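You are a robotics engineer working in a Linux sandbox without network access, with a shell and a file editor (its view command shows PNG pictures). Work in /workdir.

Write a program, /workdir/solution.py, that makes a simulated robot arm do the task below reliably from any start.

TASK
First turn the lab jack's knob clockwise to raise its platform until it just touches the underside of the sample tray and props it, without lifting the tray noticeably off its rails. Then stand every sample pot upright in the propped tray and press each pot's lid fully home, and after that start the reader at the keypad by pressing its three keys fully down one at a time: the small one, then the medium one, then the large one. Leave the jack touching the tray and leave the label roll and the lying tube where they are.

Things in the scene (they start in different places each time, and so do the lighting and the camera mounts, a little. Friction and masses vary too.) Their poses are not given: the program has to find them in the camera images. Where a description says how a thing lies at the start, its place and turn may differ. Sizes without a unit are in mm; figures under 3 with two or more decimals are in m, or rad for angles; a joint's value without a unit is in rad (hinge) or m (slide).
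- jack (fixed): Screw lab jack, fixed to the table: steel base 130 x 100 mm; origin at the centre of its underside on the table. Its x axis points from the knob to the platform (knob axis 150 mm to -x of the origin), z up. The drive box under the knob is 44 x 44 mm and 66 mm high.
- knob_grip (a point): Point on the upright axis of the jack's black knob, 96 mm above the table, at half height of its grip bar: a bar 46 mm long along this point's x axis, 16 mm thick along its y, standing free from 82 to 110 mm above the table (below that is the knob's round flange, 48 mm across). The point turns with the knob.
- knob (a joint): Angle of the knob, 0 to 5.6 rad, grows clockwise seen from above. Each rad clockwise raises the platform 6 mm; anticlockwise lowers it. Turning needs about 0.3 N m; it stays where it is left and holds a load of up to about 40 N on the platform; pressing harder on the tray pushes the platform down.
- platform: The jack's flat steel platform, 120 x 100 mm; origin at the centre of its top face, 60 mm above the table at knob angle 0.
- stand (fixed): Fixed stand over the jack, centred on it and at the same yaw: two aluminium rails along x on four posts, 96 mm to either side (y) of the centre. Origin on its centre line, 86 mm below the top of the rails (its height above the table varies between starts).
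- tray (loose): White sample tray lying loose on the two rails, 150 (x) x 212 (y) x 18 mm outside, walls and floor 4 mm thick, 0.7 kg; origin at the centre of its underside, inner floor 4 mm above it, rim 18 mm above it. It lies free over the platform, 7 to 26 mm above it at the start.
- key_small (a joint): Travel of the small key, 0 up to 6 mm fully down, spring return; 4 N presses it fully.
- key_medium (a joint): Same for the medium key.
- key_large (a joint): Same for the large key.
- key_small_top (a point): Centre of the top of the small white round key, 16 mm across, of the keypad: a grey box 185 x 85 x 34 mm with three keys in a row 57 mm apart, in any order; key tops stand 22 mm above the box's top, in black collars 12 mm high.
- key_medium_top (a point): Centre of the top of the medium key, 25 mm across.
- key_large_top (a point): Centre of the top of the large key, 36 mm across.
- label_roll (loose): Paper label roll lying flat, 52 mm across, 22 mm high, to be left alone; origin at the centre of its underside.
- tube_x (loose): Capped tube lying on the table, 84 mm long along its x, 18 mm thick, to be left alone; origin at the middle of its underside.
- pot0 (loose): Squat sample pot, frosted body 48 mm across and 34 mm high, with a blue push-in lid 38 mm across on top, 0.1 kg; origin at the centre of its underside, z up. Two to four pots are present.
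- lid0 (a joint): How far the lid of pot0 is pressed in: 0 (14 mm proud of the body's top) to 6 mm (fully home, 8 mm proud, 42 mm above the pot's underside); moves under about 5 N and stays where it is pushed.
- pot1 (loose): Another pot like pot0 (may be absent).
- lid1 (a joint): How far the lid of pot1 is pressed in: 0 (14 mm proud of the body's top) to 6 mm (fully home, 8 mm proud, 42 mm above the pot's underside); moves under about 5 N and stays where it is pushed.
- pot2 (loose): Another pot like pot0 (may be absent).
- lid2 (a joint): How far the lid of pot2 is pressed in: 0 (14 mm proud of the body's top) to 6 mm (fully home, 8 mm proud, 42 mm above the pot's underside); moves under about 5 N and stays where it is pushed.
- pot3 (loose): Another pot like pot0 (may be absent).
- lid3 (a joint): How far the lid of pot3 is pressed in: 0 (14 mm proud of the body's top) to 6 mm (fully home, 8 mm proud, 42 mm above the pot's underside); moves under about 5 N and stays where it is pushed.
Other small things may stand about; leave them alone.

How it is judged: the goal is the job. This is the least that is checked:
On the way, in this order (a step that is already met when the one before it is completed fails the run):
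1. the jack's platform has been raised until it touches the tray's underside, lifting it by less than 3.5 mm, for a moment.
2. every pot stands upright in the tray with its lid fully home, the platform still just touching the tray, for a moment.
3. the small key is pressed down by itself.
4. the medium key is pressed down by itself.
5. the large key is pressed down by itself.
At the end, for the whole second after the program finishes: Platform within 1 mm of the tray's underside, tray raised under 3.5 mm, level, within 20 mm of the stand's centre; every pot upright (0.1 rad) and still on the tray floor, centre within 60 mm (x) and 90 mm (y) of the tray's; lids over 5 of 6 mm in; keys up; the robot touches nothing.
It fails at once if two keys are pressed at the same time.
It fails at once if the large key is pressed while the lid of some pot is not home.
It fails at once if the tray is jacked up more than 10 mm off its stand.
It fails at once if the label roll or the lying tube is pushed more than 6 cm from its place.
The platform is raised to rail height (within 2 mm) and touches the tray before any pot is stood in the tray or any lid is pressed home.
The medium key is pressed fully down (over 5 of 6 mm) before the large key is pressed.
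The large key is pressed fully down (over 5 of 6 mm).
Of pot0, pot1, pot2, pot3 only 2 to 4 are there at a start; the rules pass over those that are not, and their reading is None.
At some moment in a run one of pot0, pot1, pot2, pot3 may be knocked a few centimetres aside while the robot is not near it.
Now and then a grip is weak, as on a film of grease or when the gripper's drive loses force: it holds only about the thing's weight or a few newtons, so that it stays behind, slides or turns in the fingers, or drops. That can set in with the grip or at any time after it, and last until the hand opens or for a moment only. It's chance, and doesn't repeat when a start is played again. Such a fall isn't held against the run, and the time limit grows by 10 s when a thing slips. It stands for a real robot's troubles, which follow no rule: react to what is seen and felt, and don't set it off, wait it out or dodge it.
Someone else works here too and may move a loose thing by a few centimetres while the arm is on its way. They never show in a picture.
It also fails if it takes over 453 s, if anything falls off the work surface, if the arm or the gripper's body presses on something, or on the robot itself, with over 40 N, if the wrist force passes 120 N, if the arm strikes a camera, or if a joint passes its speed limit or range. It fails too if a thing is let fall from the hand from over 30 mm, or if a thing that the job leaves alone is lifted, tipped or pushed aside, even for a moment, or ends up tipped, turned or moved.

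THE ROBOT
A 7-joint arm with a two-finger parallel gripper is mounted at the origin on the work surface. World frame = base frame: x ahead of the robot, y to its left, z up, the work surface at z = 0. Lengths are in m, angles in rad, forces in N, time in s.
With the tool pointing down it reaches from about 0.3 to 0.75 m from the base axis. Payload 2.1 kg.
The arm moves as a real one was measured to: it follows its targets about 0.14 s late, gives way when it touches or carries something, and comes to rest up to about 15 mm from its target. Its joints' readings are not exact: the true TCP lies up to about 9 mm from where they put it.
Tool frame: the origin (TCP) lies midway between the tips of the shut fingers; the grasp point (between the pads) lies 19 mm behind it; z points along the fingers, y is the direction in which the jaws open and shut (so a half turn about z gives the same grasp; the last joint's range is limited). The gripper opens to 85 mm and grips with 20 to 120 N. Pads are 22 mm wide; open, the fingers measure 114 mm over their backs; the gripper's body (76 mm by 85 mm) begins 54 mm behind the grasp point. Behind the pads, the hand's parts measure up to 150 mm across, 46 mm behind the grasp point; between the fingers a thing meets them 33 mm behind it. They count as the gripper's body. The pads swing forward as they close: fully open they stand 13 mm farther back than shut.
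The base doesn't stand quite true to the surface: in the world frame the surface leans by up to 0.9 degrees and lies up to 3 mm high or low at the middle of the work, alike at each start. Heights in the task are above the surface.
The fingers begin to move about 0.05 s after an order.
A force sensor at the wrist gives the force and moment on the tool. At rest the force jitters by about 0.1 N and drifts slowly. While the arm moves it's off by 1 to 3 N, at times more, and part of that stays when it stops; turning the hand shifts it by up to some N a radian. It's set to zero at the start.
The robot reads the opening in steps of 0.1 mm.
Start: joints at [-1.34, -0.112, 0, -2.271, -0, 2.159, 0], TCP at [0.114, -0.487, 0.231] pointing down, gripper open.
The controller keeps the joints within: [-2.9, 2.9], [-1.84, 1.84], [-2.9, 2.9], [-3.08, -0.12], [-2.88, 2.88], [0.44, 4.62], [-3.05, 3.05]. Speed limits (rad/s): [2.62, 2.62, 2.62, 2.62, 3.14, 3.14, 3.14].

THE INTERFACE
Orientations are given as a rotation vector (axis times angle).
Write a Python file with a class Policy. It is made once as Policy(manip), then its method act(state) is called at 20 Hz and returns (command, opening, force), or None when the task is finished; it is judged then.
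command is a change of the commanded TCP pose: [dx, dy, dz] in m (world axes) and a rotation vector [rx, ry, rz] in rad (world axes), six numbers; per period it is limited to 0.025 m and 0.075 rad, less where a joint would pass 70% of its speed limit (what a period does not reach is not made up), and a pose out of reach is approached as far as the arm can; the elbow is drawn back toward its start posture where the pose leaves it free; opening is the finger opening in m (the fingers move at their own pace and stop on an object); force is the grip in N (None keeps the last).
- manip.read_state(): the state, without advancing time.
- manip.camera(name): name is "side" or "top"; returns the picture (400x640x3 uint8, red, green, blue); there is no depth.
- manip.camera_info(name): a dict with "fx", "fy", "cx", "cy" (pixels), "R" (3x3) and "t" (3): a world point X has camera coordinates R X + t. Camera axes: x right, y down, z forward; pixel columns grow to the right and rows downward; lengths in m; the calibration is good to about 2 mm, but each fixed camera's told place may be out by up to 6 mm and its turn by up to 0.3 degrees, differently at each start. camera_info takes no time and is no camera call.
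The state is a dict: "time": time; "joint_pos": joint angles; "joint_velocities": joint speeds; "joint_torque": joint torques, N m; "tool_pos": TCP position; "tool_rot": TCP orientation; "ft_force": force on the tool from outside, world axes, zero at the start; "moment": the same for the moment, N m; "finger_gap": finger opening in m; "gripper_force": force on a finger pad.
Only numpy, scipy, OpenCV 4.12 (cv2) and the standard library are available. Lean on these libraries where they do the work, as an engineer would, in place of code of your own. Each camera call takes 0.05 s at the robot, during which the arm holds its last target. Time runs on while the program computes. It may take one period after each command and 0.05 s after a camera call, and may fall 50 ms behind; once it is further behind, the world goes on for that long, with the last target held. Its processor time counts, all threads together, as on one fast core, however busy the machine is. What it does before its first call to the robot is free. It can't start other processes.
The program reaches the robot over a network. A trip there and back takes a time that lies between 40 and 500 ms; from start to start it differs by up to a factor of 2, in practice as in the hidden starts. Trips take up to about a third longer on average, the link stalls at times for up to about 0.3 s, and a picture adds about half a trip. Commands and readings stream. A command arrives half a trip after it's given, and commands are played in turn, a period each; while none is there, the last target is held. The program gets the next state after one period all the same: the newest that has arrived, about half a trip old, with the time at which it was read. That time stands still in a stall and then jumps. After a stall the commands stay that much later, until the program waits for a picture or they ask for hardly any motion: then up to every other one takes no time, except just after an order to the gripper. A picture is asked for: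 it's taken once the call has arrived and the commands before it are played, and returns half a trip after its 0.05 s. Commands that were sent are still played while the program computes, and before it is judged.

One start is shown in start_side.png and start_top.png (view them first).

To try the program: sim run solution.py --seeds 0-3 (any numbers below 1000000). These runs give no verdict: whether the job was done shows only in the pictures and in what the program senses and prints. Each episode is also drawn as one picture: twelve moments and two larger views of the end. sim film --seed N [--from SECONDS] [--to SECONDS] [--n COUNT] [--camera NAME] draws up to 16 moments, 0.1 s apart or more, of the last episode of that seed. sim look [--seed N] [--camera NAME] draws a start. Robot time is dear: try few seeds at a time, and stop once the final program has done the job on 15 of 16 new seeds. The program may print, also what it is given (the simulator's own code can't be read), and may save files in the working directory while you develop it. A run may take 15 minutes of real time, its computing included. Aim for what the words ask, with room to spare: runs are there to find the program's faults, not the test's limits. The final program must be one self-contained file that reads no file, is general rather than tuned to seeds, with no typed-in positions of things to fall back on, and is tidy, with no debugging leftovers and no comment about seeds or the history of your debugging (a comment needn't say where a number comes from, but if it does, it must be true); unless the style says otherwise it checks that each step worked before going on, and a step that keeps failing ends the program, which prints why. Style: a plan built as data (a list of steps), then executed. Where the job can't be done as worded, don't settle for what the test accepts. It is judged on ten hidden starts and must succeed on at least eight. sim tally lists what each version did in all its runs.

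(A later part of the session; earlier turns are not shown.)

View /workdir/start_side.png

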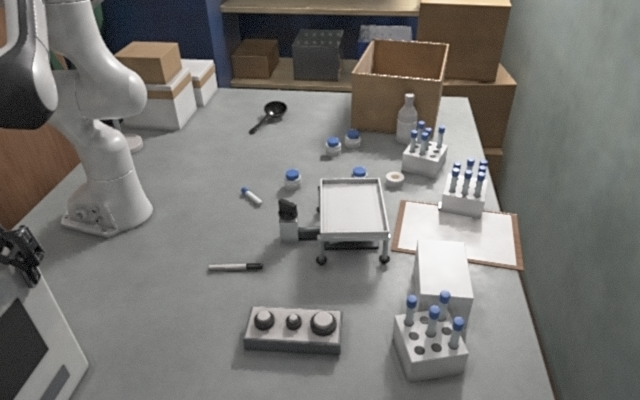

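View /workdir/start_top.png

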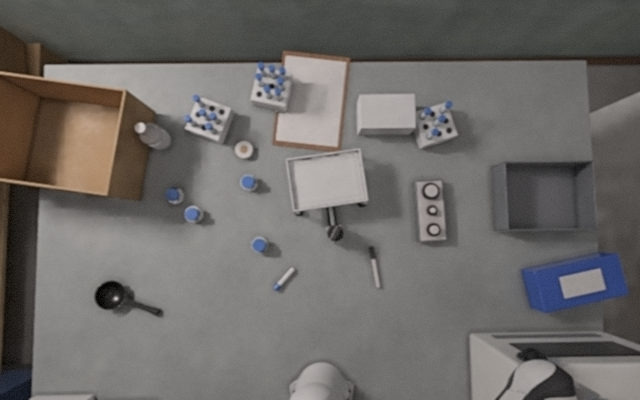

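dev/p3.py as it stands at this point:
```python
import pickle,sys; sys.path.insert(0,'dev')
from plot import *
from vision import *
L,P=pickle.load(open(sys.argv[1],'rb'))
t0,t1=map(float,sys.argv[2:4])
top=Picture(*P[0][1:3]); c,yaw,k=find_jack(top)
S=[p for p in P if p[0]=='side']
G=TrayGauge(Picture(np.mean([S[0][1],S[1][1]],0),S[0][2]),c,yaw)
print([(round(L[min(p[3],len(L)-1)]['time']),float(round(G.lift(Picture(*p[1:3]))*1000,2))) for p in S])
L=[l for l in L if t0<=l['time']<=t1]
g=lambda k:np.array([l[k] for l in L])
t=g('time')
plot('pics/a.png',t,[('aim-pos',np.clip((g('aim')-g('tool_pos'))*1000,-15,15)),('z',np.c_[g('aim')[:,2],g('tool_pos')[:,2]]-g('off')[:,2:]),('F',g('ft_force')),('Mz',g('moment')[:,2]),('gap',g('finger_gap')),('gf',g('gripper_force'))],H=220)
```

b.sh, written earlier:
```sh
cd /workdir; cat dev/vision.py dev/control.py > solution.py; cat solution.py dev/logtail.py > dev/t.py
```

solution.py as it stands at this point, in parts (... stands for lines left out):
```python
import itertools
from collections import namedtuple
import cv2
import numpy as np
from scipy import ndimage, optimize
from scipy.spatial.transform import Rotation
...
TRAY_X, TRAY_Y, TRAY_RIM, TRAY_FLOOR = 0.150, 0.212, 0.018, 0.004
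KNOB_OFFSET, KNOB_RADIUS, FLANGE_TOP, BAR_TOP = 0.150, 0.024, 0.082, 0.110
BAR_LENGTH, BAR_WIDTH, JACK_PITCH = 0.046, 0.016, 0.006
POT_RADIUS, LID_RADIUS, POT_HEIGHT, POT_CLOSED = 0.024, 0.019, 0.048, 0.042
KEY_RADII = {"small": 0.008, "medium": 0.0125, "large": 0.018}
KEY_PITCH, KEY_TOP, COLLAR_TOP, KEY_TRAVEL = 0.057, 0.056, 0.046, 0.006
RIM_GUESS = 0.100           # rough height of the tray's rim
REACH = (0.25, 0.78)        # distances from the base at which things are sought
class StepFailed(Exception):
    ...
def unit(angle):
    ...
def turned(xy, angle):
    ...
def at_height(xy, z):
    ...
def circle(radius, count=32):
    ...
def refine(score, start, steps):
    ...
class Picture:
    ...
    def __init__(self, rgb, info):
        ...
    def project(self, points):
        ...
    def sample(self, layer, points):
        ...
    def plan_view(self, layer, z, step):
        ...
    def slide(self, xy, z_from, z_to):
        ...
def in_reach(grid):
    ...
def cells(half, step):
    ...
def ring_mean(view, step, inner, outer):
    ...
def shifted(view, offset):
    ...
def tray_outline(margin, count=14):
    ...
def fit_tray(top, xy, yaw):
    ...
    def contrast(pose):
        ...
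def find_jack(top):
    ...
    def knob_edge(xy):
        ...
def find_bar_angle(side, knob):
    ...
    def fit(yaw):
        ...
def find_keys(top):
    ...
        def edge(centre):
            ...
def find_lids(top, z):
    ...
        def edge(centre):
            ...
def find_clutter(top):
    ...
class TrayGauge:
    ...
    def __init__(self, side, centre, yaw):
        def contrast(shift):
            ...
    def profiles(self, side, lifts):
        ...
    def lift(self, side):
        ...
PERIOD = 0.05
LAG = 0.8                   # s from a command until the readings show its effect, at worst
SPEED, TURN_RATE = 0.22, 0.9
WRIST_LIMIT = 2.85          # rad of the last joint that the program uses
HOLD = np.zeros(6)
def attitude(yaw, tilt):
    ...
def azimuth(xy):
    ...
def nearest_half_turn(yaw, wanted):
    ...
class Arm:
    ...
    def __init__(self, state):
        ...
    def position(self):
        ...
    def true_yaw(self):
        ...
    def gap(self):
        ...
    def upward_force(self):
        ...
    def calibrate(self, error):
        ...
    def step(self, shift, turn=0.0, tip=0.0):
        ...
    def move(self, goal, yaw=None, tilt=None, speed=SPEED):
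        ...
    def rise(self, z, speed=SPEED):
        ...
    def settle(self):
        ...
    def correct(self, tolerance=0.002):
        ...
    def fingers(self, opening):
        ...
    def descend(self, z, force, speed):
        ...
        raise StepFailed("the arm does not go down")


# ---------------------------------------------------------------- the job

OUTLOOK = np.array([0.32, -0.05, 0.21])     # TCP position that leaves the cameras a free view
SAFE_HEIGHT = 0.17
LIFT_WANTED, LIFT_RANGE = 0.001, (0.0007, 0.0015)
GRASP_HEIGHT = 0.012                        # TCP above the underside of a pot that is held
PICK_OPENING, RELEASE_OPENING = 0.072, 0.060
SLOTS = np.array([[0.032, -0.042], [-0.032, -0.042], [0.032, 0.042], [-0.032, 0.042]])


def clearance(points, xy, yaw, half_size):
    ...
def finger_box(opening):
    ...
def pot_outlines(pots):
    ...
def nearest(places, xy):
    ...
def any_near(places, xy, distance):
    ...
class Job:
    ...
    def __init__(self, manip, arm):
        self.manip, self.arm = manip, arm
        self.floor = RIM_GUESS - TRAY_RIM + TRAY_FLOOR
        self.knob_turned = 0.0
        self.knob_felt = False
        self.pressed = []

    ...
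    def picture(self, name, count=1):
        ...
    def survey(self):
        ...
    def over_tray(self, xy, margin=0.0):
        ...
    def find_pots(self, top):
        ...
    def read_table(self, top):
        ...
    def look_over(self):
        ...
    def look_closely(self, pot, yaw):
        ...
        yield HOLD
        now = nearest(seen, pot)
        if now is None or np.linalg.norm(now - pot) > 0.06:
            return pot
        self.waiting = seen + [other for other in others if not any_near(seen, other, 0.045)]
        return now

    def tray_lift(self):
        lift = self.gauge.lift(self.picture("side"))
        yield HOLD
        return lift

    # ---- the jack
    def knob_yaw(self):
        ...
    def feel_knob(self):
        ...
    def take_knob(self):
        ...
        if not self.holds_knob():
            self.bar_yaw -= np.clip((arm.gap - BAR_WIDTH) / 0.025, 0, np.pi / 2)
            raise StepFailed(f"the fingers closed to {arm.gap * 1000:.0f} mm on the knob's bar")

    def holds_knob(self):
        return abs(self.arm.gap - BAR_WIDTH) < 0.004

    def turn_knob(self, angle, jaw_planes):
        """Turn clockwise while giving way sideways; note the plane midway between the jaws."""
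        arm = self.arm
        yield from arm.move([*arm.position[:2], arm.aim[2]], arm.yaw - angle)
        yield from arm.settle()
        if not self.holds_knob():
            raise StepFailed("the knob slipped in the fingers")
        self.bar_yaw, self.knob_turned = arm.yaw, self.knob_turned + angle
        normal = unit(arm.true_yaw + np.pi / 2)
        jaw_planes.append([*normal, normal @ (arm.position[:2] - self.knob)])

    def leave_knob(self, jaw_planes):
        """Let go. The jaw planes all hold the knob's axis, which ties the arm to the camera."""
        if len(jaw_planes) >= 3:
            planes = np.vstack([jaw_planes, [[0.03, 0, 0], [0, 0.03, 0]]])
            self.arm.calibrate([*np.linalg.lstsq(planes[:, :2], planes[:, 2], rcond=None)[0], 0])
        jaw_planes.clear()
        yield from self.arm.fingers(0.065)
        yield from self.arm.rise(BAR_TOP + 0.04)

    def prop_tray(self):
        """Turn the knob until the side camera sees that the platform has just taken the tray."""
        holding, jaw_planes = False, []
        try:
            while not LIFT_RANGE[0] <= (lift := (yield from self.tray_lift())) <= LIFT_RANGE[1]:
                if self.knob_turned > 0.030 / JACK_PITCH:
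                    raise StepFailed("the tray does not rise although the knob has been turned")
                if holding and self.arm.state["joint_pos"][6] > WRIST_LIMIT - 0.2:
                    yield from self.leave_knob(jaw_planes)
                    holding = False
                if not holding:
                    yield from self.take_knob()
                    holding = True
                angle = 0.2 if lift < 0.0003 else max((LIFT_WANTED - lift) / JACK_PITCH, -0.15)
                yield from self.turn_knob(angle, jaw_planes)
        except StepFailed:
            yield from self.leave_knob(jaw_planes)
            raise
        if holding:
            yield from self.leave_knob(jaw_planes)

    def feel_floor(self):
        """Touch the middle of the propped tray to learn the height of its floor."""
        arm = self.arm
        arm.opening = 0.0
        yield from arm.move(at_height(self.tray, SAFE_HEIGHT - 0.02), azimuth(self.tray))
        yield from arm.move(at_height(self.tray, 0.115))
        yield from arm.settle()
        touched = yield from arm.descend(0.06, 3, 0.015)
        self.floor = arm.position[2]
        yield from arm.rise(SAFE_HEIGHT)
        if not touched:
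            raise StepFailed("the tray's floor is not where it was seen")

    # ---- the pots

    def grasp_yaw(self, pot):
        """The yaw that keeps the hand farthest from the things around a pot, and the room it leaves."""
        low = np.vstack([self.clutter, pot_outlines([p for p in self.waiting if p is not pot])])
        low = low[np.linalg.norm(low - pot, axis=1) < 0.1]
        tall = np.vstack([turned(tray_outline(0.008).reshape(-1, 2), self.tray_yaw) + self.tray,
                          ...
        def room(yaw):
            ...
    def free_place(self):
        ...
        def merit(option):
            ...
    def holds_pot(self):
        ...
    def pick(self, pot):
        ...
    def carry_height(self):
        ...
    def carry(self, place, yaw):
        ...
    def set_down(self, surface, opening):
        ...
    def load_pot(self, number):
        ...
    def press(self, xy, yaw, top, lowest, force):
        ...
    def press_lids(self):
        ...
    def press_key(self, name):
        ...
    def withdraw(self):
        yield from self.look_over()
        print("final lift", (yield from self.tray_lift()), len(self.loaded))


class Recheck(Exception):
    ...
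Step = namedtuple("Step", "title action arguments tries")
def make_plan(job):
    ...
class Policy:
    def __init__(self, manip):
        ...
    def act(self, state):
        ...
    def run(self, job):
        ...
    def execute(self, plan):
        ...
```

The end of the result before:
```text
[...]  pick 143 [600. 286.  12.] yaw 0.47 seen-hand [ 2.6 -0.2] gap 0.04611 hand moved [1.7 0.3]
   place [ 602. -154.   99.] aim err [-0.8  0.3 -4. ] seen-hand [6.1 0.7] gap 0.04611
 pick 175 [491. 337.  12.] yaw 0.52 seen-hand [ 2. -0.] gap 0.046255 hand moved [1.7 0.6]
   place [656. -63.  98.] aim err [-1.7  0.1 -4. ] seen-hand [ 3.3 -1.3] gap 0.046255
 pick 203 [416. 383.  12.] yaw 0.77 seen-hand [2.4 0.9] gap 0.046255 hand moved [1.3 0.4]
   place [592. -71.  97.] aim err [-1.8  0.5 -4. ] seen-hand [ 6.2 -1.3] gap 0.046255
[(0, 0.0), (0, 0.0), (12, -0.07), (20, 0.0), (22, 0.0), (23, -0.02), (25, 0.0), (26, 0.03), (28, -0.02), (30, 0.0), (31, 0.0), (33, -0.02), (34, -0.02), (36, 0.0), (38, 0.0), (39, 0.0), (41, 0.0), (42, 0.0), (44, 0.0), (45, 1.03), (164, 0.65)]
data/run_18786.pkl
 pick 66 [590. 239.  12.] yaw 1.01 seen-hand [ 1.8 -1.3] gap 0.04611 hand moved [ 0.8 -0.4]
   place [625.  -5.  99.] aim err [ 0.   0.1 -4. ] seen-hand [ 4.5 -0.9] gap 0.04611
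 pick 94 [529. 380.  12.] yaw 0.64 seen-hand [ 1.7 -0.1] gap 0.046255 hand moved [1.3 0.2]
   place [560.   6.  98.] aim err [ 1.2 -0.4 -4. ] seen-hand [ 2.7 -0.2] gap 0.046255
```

```bash
cd /workdir; python3 - <<'E'
s=open('/workdir/dev/control.py').read()
a=s.index("    def prop_tray("); b=s.index("    def feel_floor(")
s=s[:a]+'''    def prop_tray(self):
        """Turn the knob until the side camera sees the tray just off its rails and following the knob.

        Moving shadows shift the gauge a little, so the lift counts from its last readings at rest.
        """
        jaw_planes = []
        try:
            yield from self.take_knob()
            reading = yield from self.read_gauge()
            self.resting = self.resting or [reading]
            while self.knob_turned < 0.030 / JACK_PITCH:
                if self.arm.state["joint_pos"][6] > WRIST_LIMIT - 0.2:
                    yield from self.leave_knob(jaw_planes)
                    yield from self.take_knob()
                    reading = yield from self.read_gauge()
                lift = reading - np.median(self.resting[-3:])
                touching = lift > LIFT_NOTICED
                if touching:
                    stroke = np.copysign(max(abs(LIFT_WANTED - lift), LIFT_PROBE), LIFT_WANTED - lift)
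                else:
                    self.resting.append(reading)
                    stroke = LIFT_STROKE
                yield from self.turn_knob(stroke / JACK_PITCH, jaw_planes)
                before, reading = reading, (yield from self.read_gauge())
                if touching and (reading - before) / stroke < 0.35 and stroke > 0:
                    self.resting = [reading]
                elif touching and abs(lift + reading - before - LIFT_WANTED) < 0.00055:
                    break
            else:
                raise StepFailed("the tray does not rise although the knob has been turned")
        except StepFailed:
            yield from self.leave_knob(jaw_planes)
            raise
        yield from self.leave_knob(jaw_planes)

'''+s[b:]
s=s.replace('''                if touching and (reading - before) / stroke < 0.35 and stroke > 0:
                    self.resting = [reading]
                elif touching and abs(lift + reading - before - LIFT_WANTED) < 0.00055:
                    break
''','''                follows = (reading - before) / stroke > 0.4
                if touching and follows and abs(lift + reading - before - LIFT_WANTED) < 0.00055:
                    break
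                if touching and not follows and abs(reading - self.resting[0]) < 0.0015:
                    self.resting += [reading] * 2
''')
s=s.replace("def tray_lift","def read_gauge").replace("self.tray_lift","self.read_gauge")
s=s.replace("LIFT_WANTED, LIFT_RANGE = 0.001, (0.0007, 0.0015)","""LIFT_WANTED, LIFT_NOTICED = 0.0011, 0.0003  # of the tray off its rails
LIFT_STROKE, LIFT_PROBE = 0.0012, 0.0005    # longest and shortest rise between two pictures""")
s=s.replace("        self.knob_felt = False\n","        self.resting = []\n")
open('/workdir/dev/control.py','w').write(s)
E
cat > dev/r.sh <<'E'
cd /workdir; sh dev/b.sh; sim run dev/t.py --seeds $1 > out.txt; grep -v -e 'drawn' -e 'survey the table: done' -e 'feel the.*: done' -e 'key: done' out.txt;  for f in $(grep -o 'data/run_.*pkl' out.txt); do python3 dev/p3.py $f 0 1000 | sed 's/([0-9]*, //g; s/)//g'; done
E
sh dev/r.sh 14,16,19,21
```

```text
seed 14: ran (328.11 s, 3.92 s of it while the program computed)
  peaks (forces smoothed over 0.04 s; joint_speed as a share of its limit): {'wrist_N': 14.22, 'joint_speed': 0.44}; upsets: ['pot3 knocked at 52.5 s']
  printed:
    /workdir/data/run_28495.pkl
    66 s: prop the tray: done
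    100 s: stand pot 1 in the tray: poor grip: 47 mm, 7 N
    130 s: stand pot 1 in the tray: done
    157 s: stand pot 2 in the tray: poor grip: 47 mm, 16 N
    191 s: stand pot 2 in the tray: done
    220 s: stand pot 3 in the tray: done
    251 s: stand pot 4 in the tray: done
    293 s: press the lids home: done
    small 0.0496050580247122
    medium 0.049939467485637615
    large 0.05019928803195044
    final lift 0.0016500000000000017 4
    326 s: withdraw: done
    Done.
    offset [ 9. -3.  2.] floor 0.0876 turned 3.48 loaded [[-24.0, 40.0], [-25.0, -41.0], [36.0, 41.0], [36.0, -42.0]]
seed 16: ran (232.77 s, 2.58 s of it while the program computed)
  peaks (forces smoothed over 0.04 s; joint_speed as a share of its limit): {'wrist_N': 12.66, 'joint_speed': 0.43}; upsets: ['pot1 was moved 20 mm at 19.7 s']
  printed:
    /workdir/data/run_28496.pkl
    75 s: prop the tray: done
    111 s: stand pot 1 in the tray: done
    136 s: stand pot 2 in the tray: done
    163 s: stand pot 3 in the tray: done
    195 s: press the lids home: done
    small 0.04917328275364499
    medium 0.04964153997630981
    large 0.04940619077318289
    final lift 0.002325000000000002 3
    231 s: withdraw: done
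    Done.
    offset [10.8  5.1  2.3] floor 0.0902 turned 4.4 loaded [[-25.0, -43.0], [40.0, -44.0], [40.0, 40.0]]
seed 19: ran (178.73 s, 2.12 s of it while the program computed)
  peaks (forces smoothed over 0.04 s; joint_speed as a share of its limit): {'wrist_N': 12.46, 'joint_speed': 0.45}; upsets: ['pot1 knocked at 13.6 s']
  printed:
    /workdir/data/run_28497.pkl
    50 s: prop the tray: done
    87 s: stand pot 1 in the tray: done
    117 s: stand pot 2 in the tray: done
    140 s: press the lids home: done
    small 0.04891011425510246
    medium 0.04886137223784236
    large 0.049226872042870184
    final lift 0.0008500000000000013 2
    177 s: withdraw: done
    Done.
    offset [ 1.8 -1.9  2.3] floor 0.0876 turned 3.68 loaded [[-25.0, -43.0], [36.0, -41.0]]
seed 21: ran (240.71 s, 2.84 s of it while the program computed)
  peaks (forces smoothed over 0.04 s; joint_speed as a share of its limit): {'wrist_N': 12.38, 'joint_speed': 0.46}; upsets: ['pot0 knocked at 44.7 s']
  printed:
    /workdir/data/run_28499.pkl
    45 s: prop the tray: done
    82 s: stand pot 1 in the tray: done
    109 s: stand pot 2 in the tray: done
    138 s: stand pot 3 in the tray: done
    165 s: stand pot 4 in the tray: done
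    207 s: press the lids home: done
    small 0.049532188699500185
    medium 0.04936038587949378
    large 0.04915757101501675
    final lift 0.002650000000000002 4
    239 s: withdraw: done
    Done.
    offset [ 0.4 -3.   2.1] floor 0.084 turned 2.6 loaded [[-27.0, -43.0], [-24.0, 42.0], [33.0, -42.0], [40.0, 41.0]]
4 run
[0.0, 0.0, 0.4, 0.4, 0.4, 0.4, 0.4, 0.45, 0.48, 0.48, 0.4, 0.43, 0.5, 0.45, 0.45, 0.4, 0.33, 0.38, 0.33, 0.43, 1.33, 1.8, 1.68]
[0.0, 0.0, -0.02, -0.02, 0.0, -0.02, -0.05, -0.05, 0.03, 0.0, -0.02, -0.02, -0.02, -0.02, 0.0, -0.02, 0.0, -0.02, -0.02, 0.0, 0.0, 0.0, -0.02, 0.05, 1.4, 1.3, 2.05, 2.53, 2.3]
[0.0, 0.0, -0.05, -0.07, -0.1, -0.07, -0.02, -0.05, -0.07, -0.1, -0.05, -0.07, -0.02, -0.02, -0.02, 0.0, -0.05, -0.02, -0.02, -0.07, 0.63, 1.13, 0.85]
[0.0, 0.0, -0.12, -0.05, -0.02, -0.05, -0.05, -0.05, -0.05, -0.1, -0.05, -0.1, -0.07, -0.1, 1.05, 1.03, 1.83, 2.33, 2.65]
```

```bash
cd /workdir; python3 - <<'E'
s=open('/workdir/dev/control.py').read()
a=s.index("        jaw_planes = []\n        try:"); b=s.index("            else:\n                raise StepFailed(\"the tray does not rise")
s=s[:a]+'''        jaw_planes = []
        try:
            yield from self.take_knob()
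            reading = yield from self.read_gauge()
            self.resting = self.resting or [reading]
            while self.knob_turned < 0.030 / JACK_PITCH:
                lift = reading - np.median(self.resting[-3:])
                if lift > LIFT_NOTICED:
                    risen = yield from self.turn_knob(max(LIFT_WANTED - lift, LIFT_PROBE), jaw_planes)
                    before, reading = reading, (yield from self.read_gauge())
                    if reading - before > 0.4 * risen or lift > LIFT_WANTED + LIFT_PROBE:
                        break
                    self.resting += [reading] * 2
                elif self.arm.state["joint_pos"][6] > WRIST_LIMIT - 0.2:
                    yield from self.leave_knob(jaw_planes)
                    yield from self.take_knob()
                    reading = yield from self.read_gauge()
                else:
                    self.resting.append(reading)
                    yield from self.turn_knob(LIFT_STROKE, jaw_planes)
                    reading = yield from self.read_gauge()
'''+s[b:]
a=s.index("    def turn_knob("); b=s.index("    def leave_knob(")
s=s[:a]+'''    def turn_knob(self, stroke, jaw_planes):
        """Raise the platform by a stroke, giving way sideways; returns the rise that the turn made.

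        The plane midway between the jaws is noted in jaw_planes.
        """
        arm, start = self.arm, self.arm.true_yaw
        yield from arm.move([*arm.position[:2], arm.aim[2]], arm.yaw - stroke / JACK_PITCH)
        yield from arm.settle()
        if not self.holds_knob():
            raise StepFailed("the knob slipped in the fingers")
        angle = azimuth(unit(start - arm.true_yaw))
        self.bar_yaw, self.knob_turned = arm.yaw, self.knob_turned + angle
        normal = unit(arm.true_yaw + np.pi / 2)
        jaw_planes.append([*normal, normal @ (arm.position[:2] - self.knob)])
        return angle * JACK_PITCH

'''+s[b:]
s=s.replace("0.0011, 0.0003  #","0.0011, 0.0003  #").replace("0.0012, 0.0005 ","0.0009, 0.0004 ")
open('/workdir/dev/control.py','w').write(s)
E
sh dev/r.sh 100-103
```

```text
seed 100: ran (254.33 s, 3.92 s of it while the program computed)
  peaks (forces smoothed over 0.04 s; joint_speed as a share of its limit): {'wrist_N': 14.88, 'joint_speed': 0.44}; upsets: ['pot3 knocked at 8.7 s']
  printed:
    /workdir/data/run_5236.pkl
    62 s: prop the tray: done
    97 s: stand pot 1 in the tray: done
    123 s: stand pot 2 in the tray: done
    152 s: stand pot 3 in the tray: done
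    179 s: stand pot 4 in the tray: done
    218 s: press the lids home: done
    small 0.04931009809957252
    medium 0.049615051267041875
    large 0.04915891759858612
    final lift 0.0010500000000000015 4
    253 s: withdraw: done
    Done.
    offset [ 7.8 10.   2.3] floor 0.0876 turned 3.5 loaded [[-27.0, -41.0], [-25.0, 43.0], [38.0, -43.0], [36.0, 39.0]]
seed 101: ran (232.03 s, 2.52 s of it while the program computed)
  peaks (forces smoothed over 0.04 s; joint_speed as a share of its limit): {'wrist_N': 13.14, 'joint_speed': 0.43}; upsets: ['pot0 knocked at 32.5 s']
  printed:
    /workdir/data/run_5237.pkl
    77 s: prop the tray: done
    111 s: stand pot 1 in the tray: done
    137 s: stand pot 2 in the tray: done
    167 s: stand pot 3 in the tray: done
    196 s: press the lids home: done
    small 0.04965190139398031
    medium 0.04952143922256153
    large 0.05001013493034774
    final lift 0.0009750000000000013 3
    230 s: withdraw: done
    Done.
    offset [5.  0.4 2.3] floor 0.0887 turned 3.74 loaded [[-27.0, -41.0], [39.0, 39.0], [36.0, -42.0]]
seed 102: ran (187.76 s, 2.34 s of it while the program computed)
  peaks (forces smoothed over 0.04 s; joint_speed as a share of its limit): {'wrist_N': 12.66, 'joint_speed': 0.43}; upsets: ['pot3 knocked at 11.6 s', 'pot2 was moved 26 mm at 72.1 s']
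  printed:
    /workdir/data/run_5235.pkl
    61 s: prop the tray: done
    97 s: stand pot 1 in the tray: done
    127 s: stand pot 2 in the tray: done
    152 s: press the lids home: done
    small 0.04929947854773392
    medium 0.049772573734364785
    large 0.049598874605959464
    final lift 0.0008000000000000012 2
    186 s: withdraw: done
    Done.
    offset [ 0.4 -2.   2.2] floor 0.0891 turned 3.62 loaded [[-25.0, -43.0], [37.0, -42.0]]
seed 103: ran (169.47 s, 2.59 s of it while the program computed)
  peaks (forces smoothed over 0.04 s; joint_speed as a share of its limit): {'wrist_N': 17.08, 'joint_speed': 0.42}; upsets: ['pot1 knocked at 25.0 s', 'pot0 was moved 18 mm at 61.4 s']
  printed:
    /workdir/data/run_5240.pkl
    48 s: prop the tray: done
    83 s: stand pot 1 in the tray: done
    112 s: stand pot 2 in the tray: done
    133 s: press the lids home: done
    small 0.04949347616149413
    medium 0.04913475301218863
    large 0.0493026670084985
    final lift 0.0010250000000000012 2
    168 s: withdraw: done
    Done.
    offset [ 5.6 -9.1  2.4] floor 0.081 turned 2.57 loaded [[-25.0, -43.0], [35.0, -42.0]]
4 run
[0.0, 0.0, 0.05, 0.03, -0.02, -0.02, -0.02, -0.02, -0.05, -0.05, 0.0, -0.05, -0.05, -0.05, 0.03, 0.03, -0.02, -0.02, -0.05, -0.05, -0.02, -0.02, -0.05, -0.07, -0.07, 0.5, 1.08, 1.05]
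[0.0, 0.0, 0.0, 0.0, -0.02, -0.02, -0.02, -0.02, -0.02, -0.05, -0.02, -0.02, -0.02, 0.0, -0.02, 0.0, -0.02, -0.02, -0.02, -0.02, 0.03, 0.0, 0.0, 0.0, 0.0, 0.0, 0.0, -0.02, 0.63, 1.1, 0.98]
[0.0, 0.0, 0.0, 0.03, 0.03, 0.05, 0.0, 0.0, 0.0, 0.0, 0.03, 0.03, 0.0, 0.0, 0.0, 0.0, 0.0, 0.0, -0.02, 0.0, 0.0, 0.0, -0.02, -0.02, -0.02, -0.02, 0.65, 1.13, 0.8]
[0.0, 0.0, 0.08, 0.08, 0.08, 0.1, 0.05, 0.08, 0.05, 0.08, 0.05, 0.1, 0.08, 0.1, 0.1, 0.05, 0.1, 0.05, 0.25, 1.03, 1.45, 1.03]
```

```bash
cd /workdir; cat > dev/p6.py <<'E'
import pickle,sys; sys.path.insert(0,'.')
from solution import *
ims=[]
for fn in sys.argv[1:]:
  L,P=pickle.load(open(fn,'rb'))
  T=[p for p in P if p[0]=='top']
  w=[(round(l['time'],1),round(l['finger_gap']*1000),round(l['gripper_force'],1)) for i,l in enumerate(L) if i>30 and l['opening']==0 and L[i-30]['opening']==0 and l['finger_gap']>.005 and l['gripper_force']<30]
  print(fn,'weak',w[::10])
  a,b=T[0][1][110:300,140:500].astype(int),T[-1][1][110:300,140:500].astype(int)
  ims.append(np.clip(128+(b-a)*1.5,0,255).astype(np.uint8)[...,::-1])
while len(ims)%4: ims.append(ims[0]*0)
cv2.imwrite('pics/b.png',cv2.resize(np.vstack([np.hstack(ims[i:i+4]) for i in range(0,len(ims),4)]),None,fx=1.3,fy=1.3))
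E
python3 dev/p6.py $(ls -tr data/run_*.pkl)
cat > dev/inject.py <<'E'

_carry=Job.carry
def carry(self,place,yaw):
    self.n=getattr(self,'n',0)+1
    at={1:8,2:18,3:26,4:30,5:22}.get(self.n,10**6)
    for i,c in enumerate(_carry(self,place,yaw)):
        if i==at: self.arm.opening=0.049
        if i==at+8: self.arm.opening=0
        yield c
Job.carry=carry
def make_plan(job):
    job.arm.calibrate(np.array([7.8,10,2.3])/1000); job.floor=.0866
    return [Step(f"stand pot {n} in the tray", job.load_pot, (n,), 6) for n in range(1, job.pot_count + 1)]
E
cat solution.py dev/inject.py dev/logtail.py > dev/i.py; sim run dev/i.py --seeds 100
```

View /workdir/pics/b.png

```text
data/run_8097.pkl weak [(111.9, 47, 11.5)]
data/run_8098.pkl weak [(51.8, 65, 0.0), (73.9, 47, 19.9), (74.4, 47, 23.4), (74.8, 47, 23.4), (75.4, 47, 23.4), (75.8, 47, 23.4), (76.4, 47, 23.4), (76.8, 47, 23.4), (77.4, 47, 23.4), (77.9, 47, 23.4), (78.4, 47, 23.4), (78.9, 47, 23.4), (79.4, 47, 23.4), (79.9, 47, 23.4), (80.4, 47, 23.4), (80.9, 47, 23.4), (81.4, 47, 24.0), (130.0, 47, 4.0)]
data/run_13016.pkl weak [(60.0, 65, 0.0)]
data/run_13015.pkl weak [(34.8, 65, 0.0)]
data/run_18786.pkl weak [(47.0, 65, 0.0)]
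data/run_18787.pkl weak [(60.4, 65, 0.0)]
data/run_18788.pkl weak [(66.9, 65, 0.0), (116.6, 47, 24.6), (117.1, 47, 24.6), (117.6, 47, 24.6), (118.1, 47, 24.6), (118.6, 47, 24.6), (119.1, 47, 24.6), (119.6, 47, 24.6), (120.1, 47, 24.6), (120.6, 47, 24.6), (121.1, 47, 24.6), (121.6, 47, 24.6), (122.1, 47, 24.6), (122.6, 47, 24.6), (123.1, 47, 24.6), (123.6, 47, 24.6), (124.1, 47, 25.2)]
data/run_18789.pkl weak [(93.7, 65, 0.0)]
data/run_28497.pkl weak [(50.1, 65, 0.0)]
data/run_28496.pkl weak [(74.8, 65, 0.0)]
data/run_28499.pkl weak [(44.7, 65, 0.0)]
data/run_28495.pkl weak [(89.3, 47, 7.4), (145.9, 47, 14.8), (146.5, 47, 14.8), (146.9, 47, 14.8), (147.4, 47, 14.8), (148.0, 47, 14.8), (148.5, 47, 14.8), (149.0, 47, 14.8), (149.4, 47, 14.8), (149.9, 47, 14.8), (150.5, 47, 14.8), (151.0, 47, 14.8), (151.5, 47, 14.8), (152.0, 47, 14.8), (152.5, 47, 14.8), (153.0, 47, 14.8), (153.5, 47, 14.8), (154.0, 47, 14.8), (154.5, 47, 15.3), (155.0, 47, 14.8), (155.5, 47, 14.8), (156.0, 47, 14.8)]
data/run_5240.pkl weak []
data/run_5235.pkl weak [(60.9, 65, 0.0)]
data/run_5237.pkl weak [(77.3, 65, 0.0)]
data/run_5236.pkl weak [(61.6, 65, 0.0)]
seed 100: ran (102.22 s, 1.94 s of it while the program computed)
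  peaks (forces smoothed over 0.04 s; joint_speed as a share of its limit): {'wrist_N': 6.25, 'joint_speed': 0.42}; upsets: ['pot3 knocked at 22.5 s']
  printed:
    /workdir/data/run_15452.pkl
    2 s: survey the table: done
    23 s: stand pot 1 in the tray: the pot slipped out of the fingers
    75 s: stand pot 1 in the tray: the pot slipped out of the fingers
    97 s: stand pot 1 in the tray: the pot slipped out of the fingers
    100 s: stand pot 1 in the tray: no upright pot is to be seen on the table
    101 s: stand pot 1 in the tray: no upright pot is to be seen on the table
    Stopped: could not stand pot 1 in the tray: no upright pot is to be seen on the table.
    offset [ 7.8 10.   2.3] floor 0.0866 turned 0.0 loaded []
seed 100 drawn, picture: /workdir/pics/film_44_100.png
1 run
```

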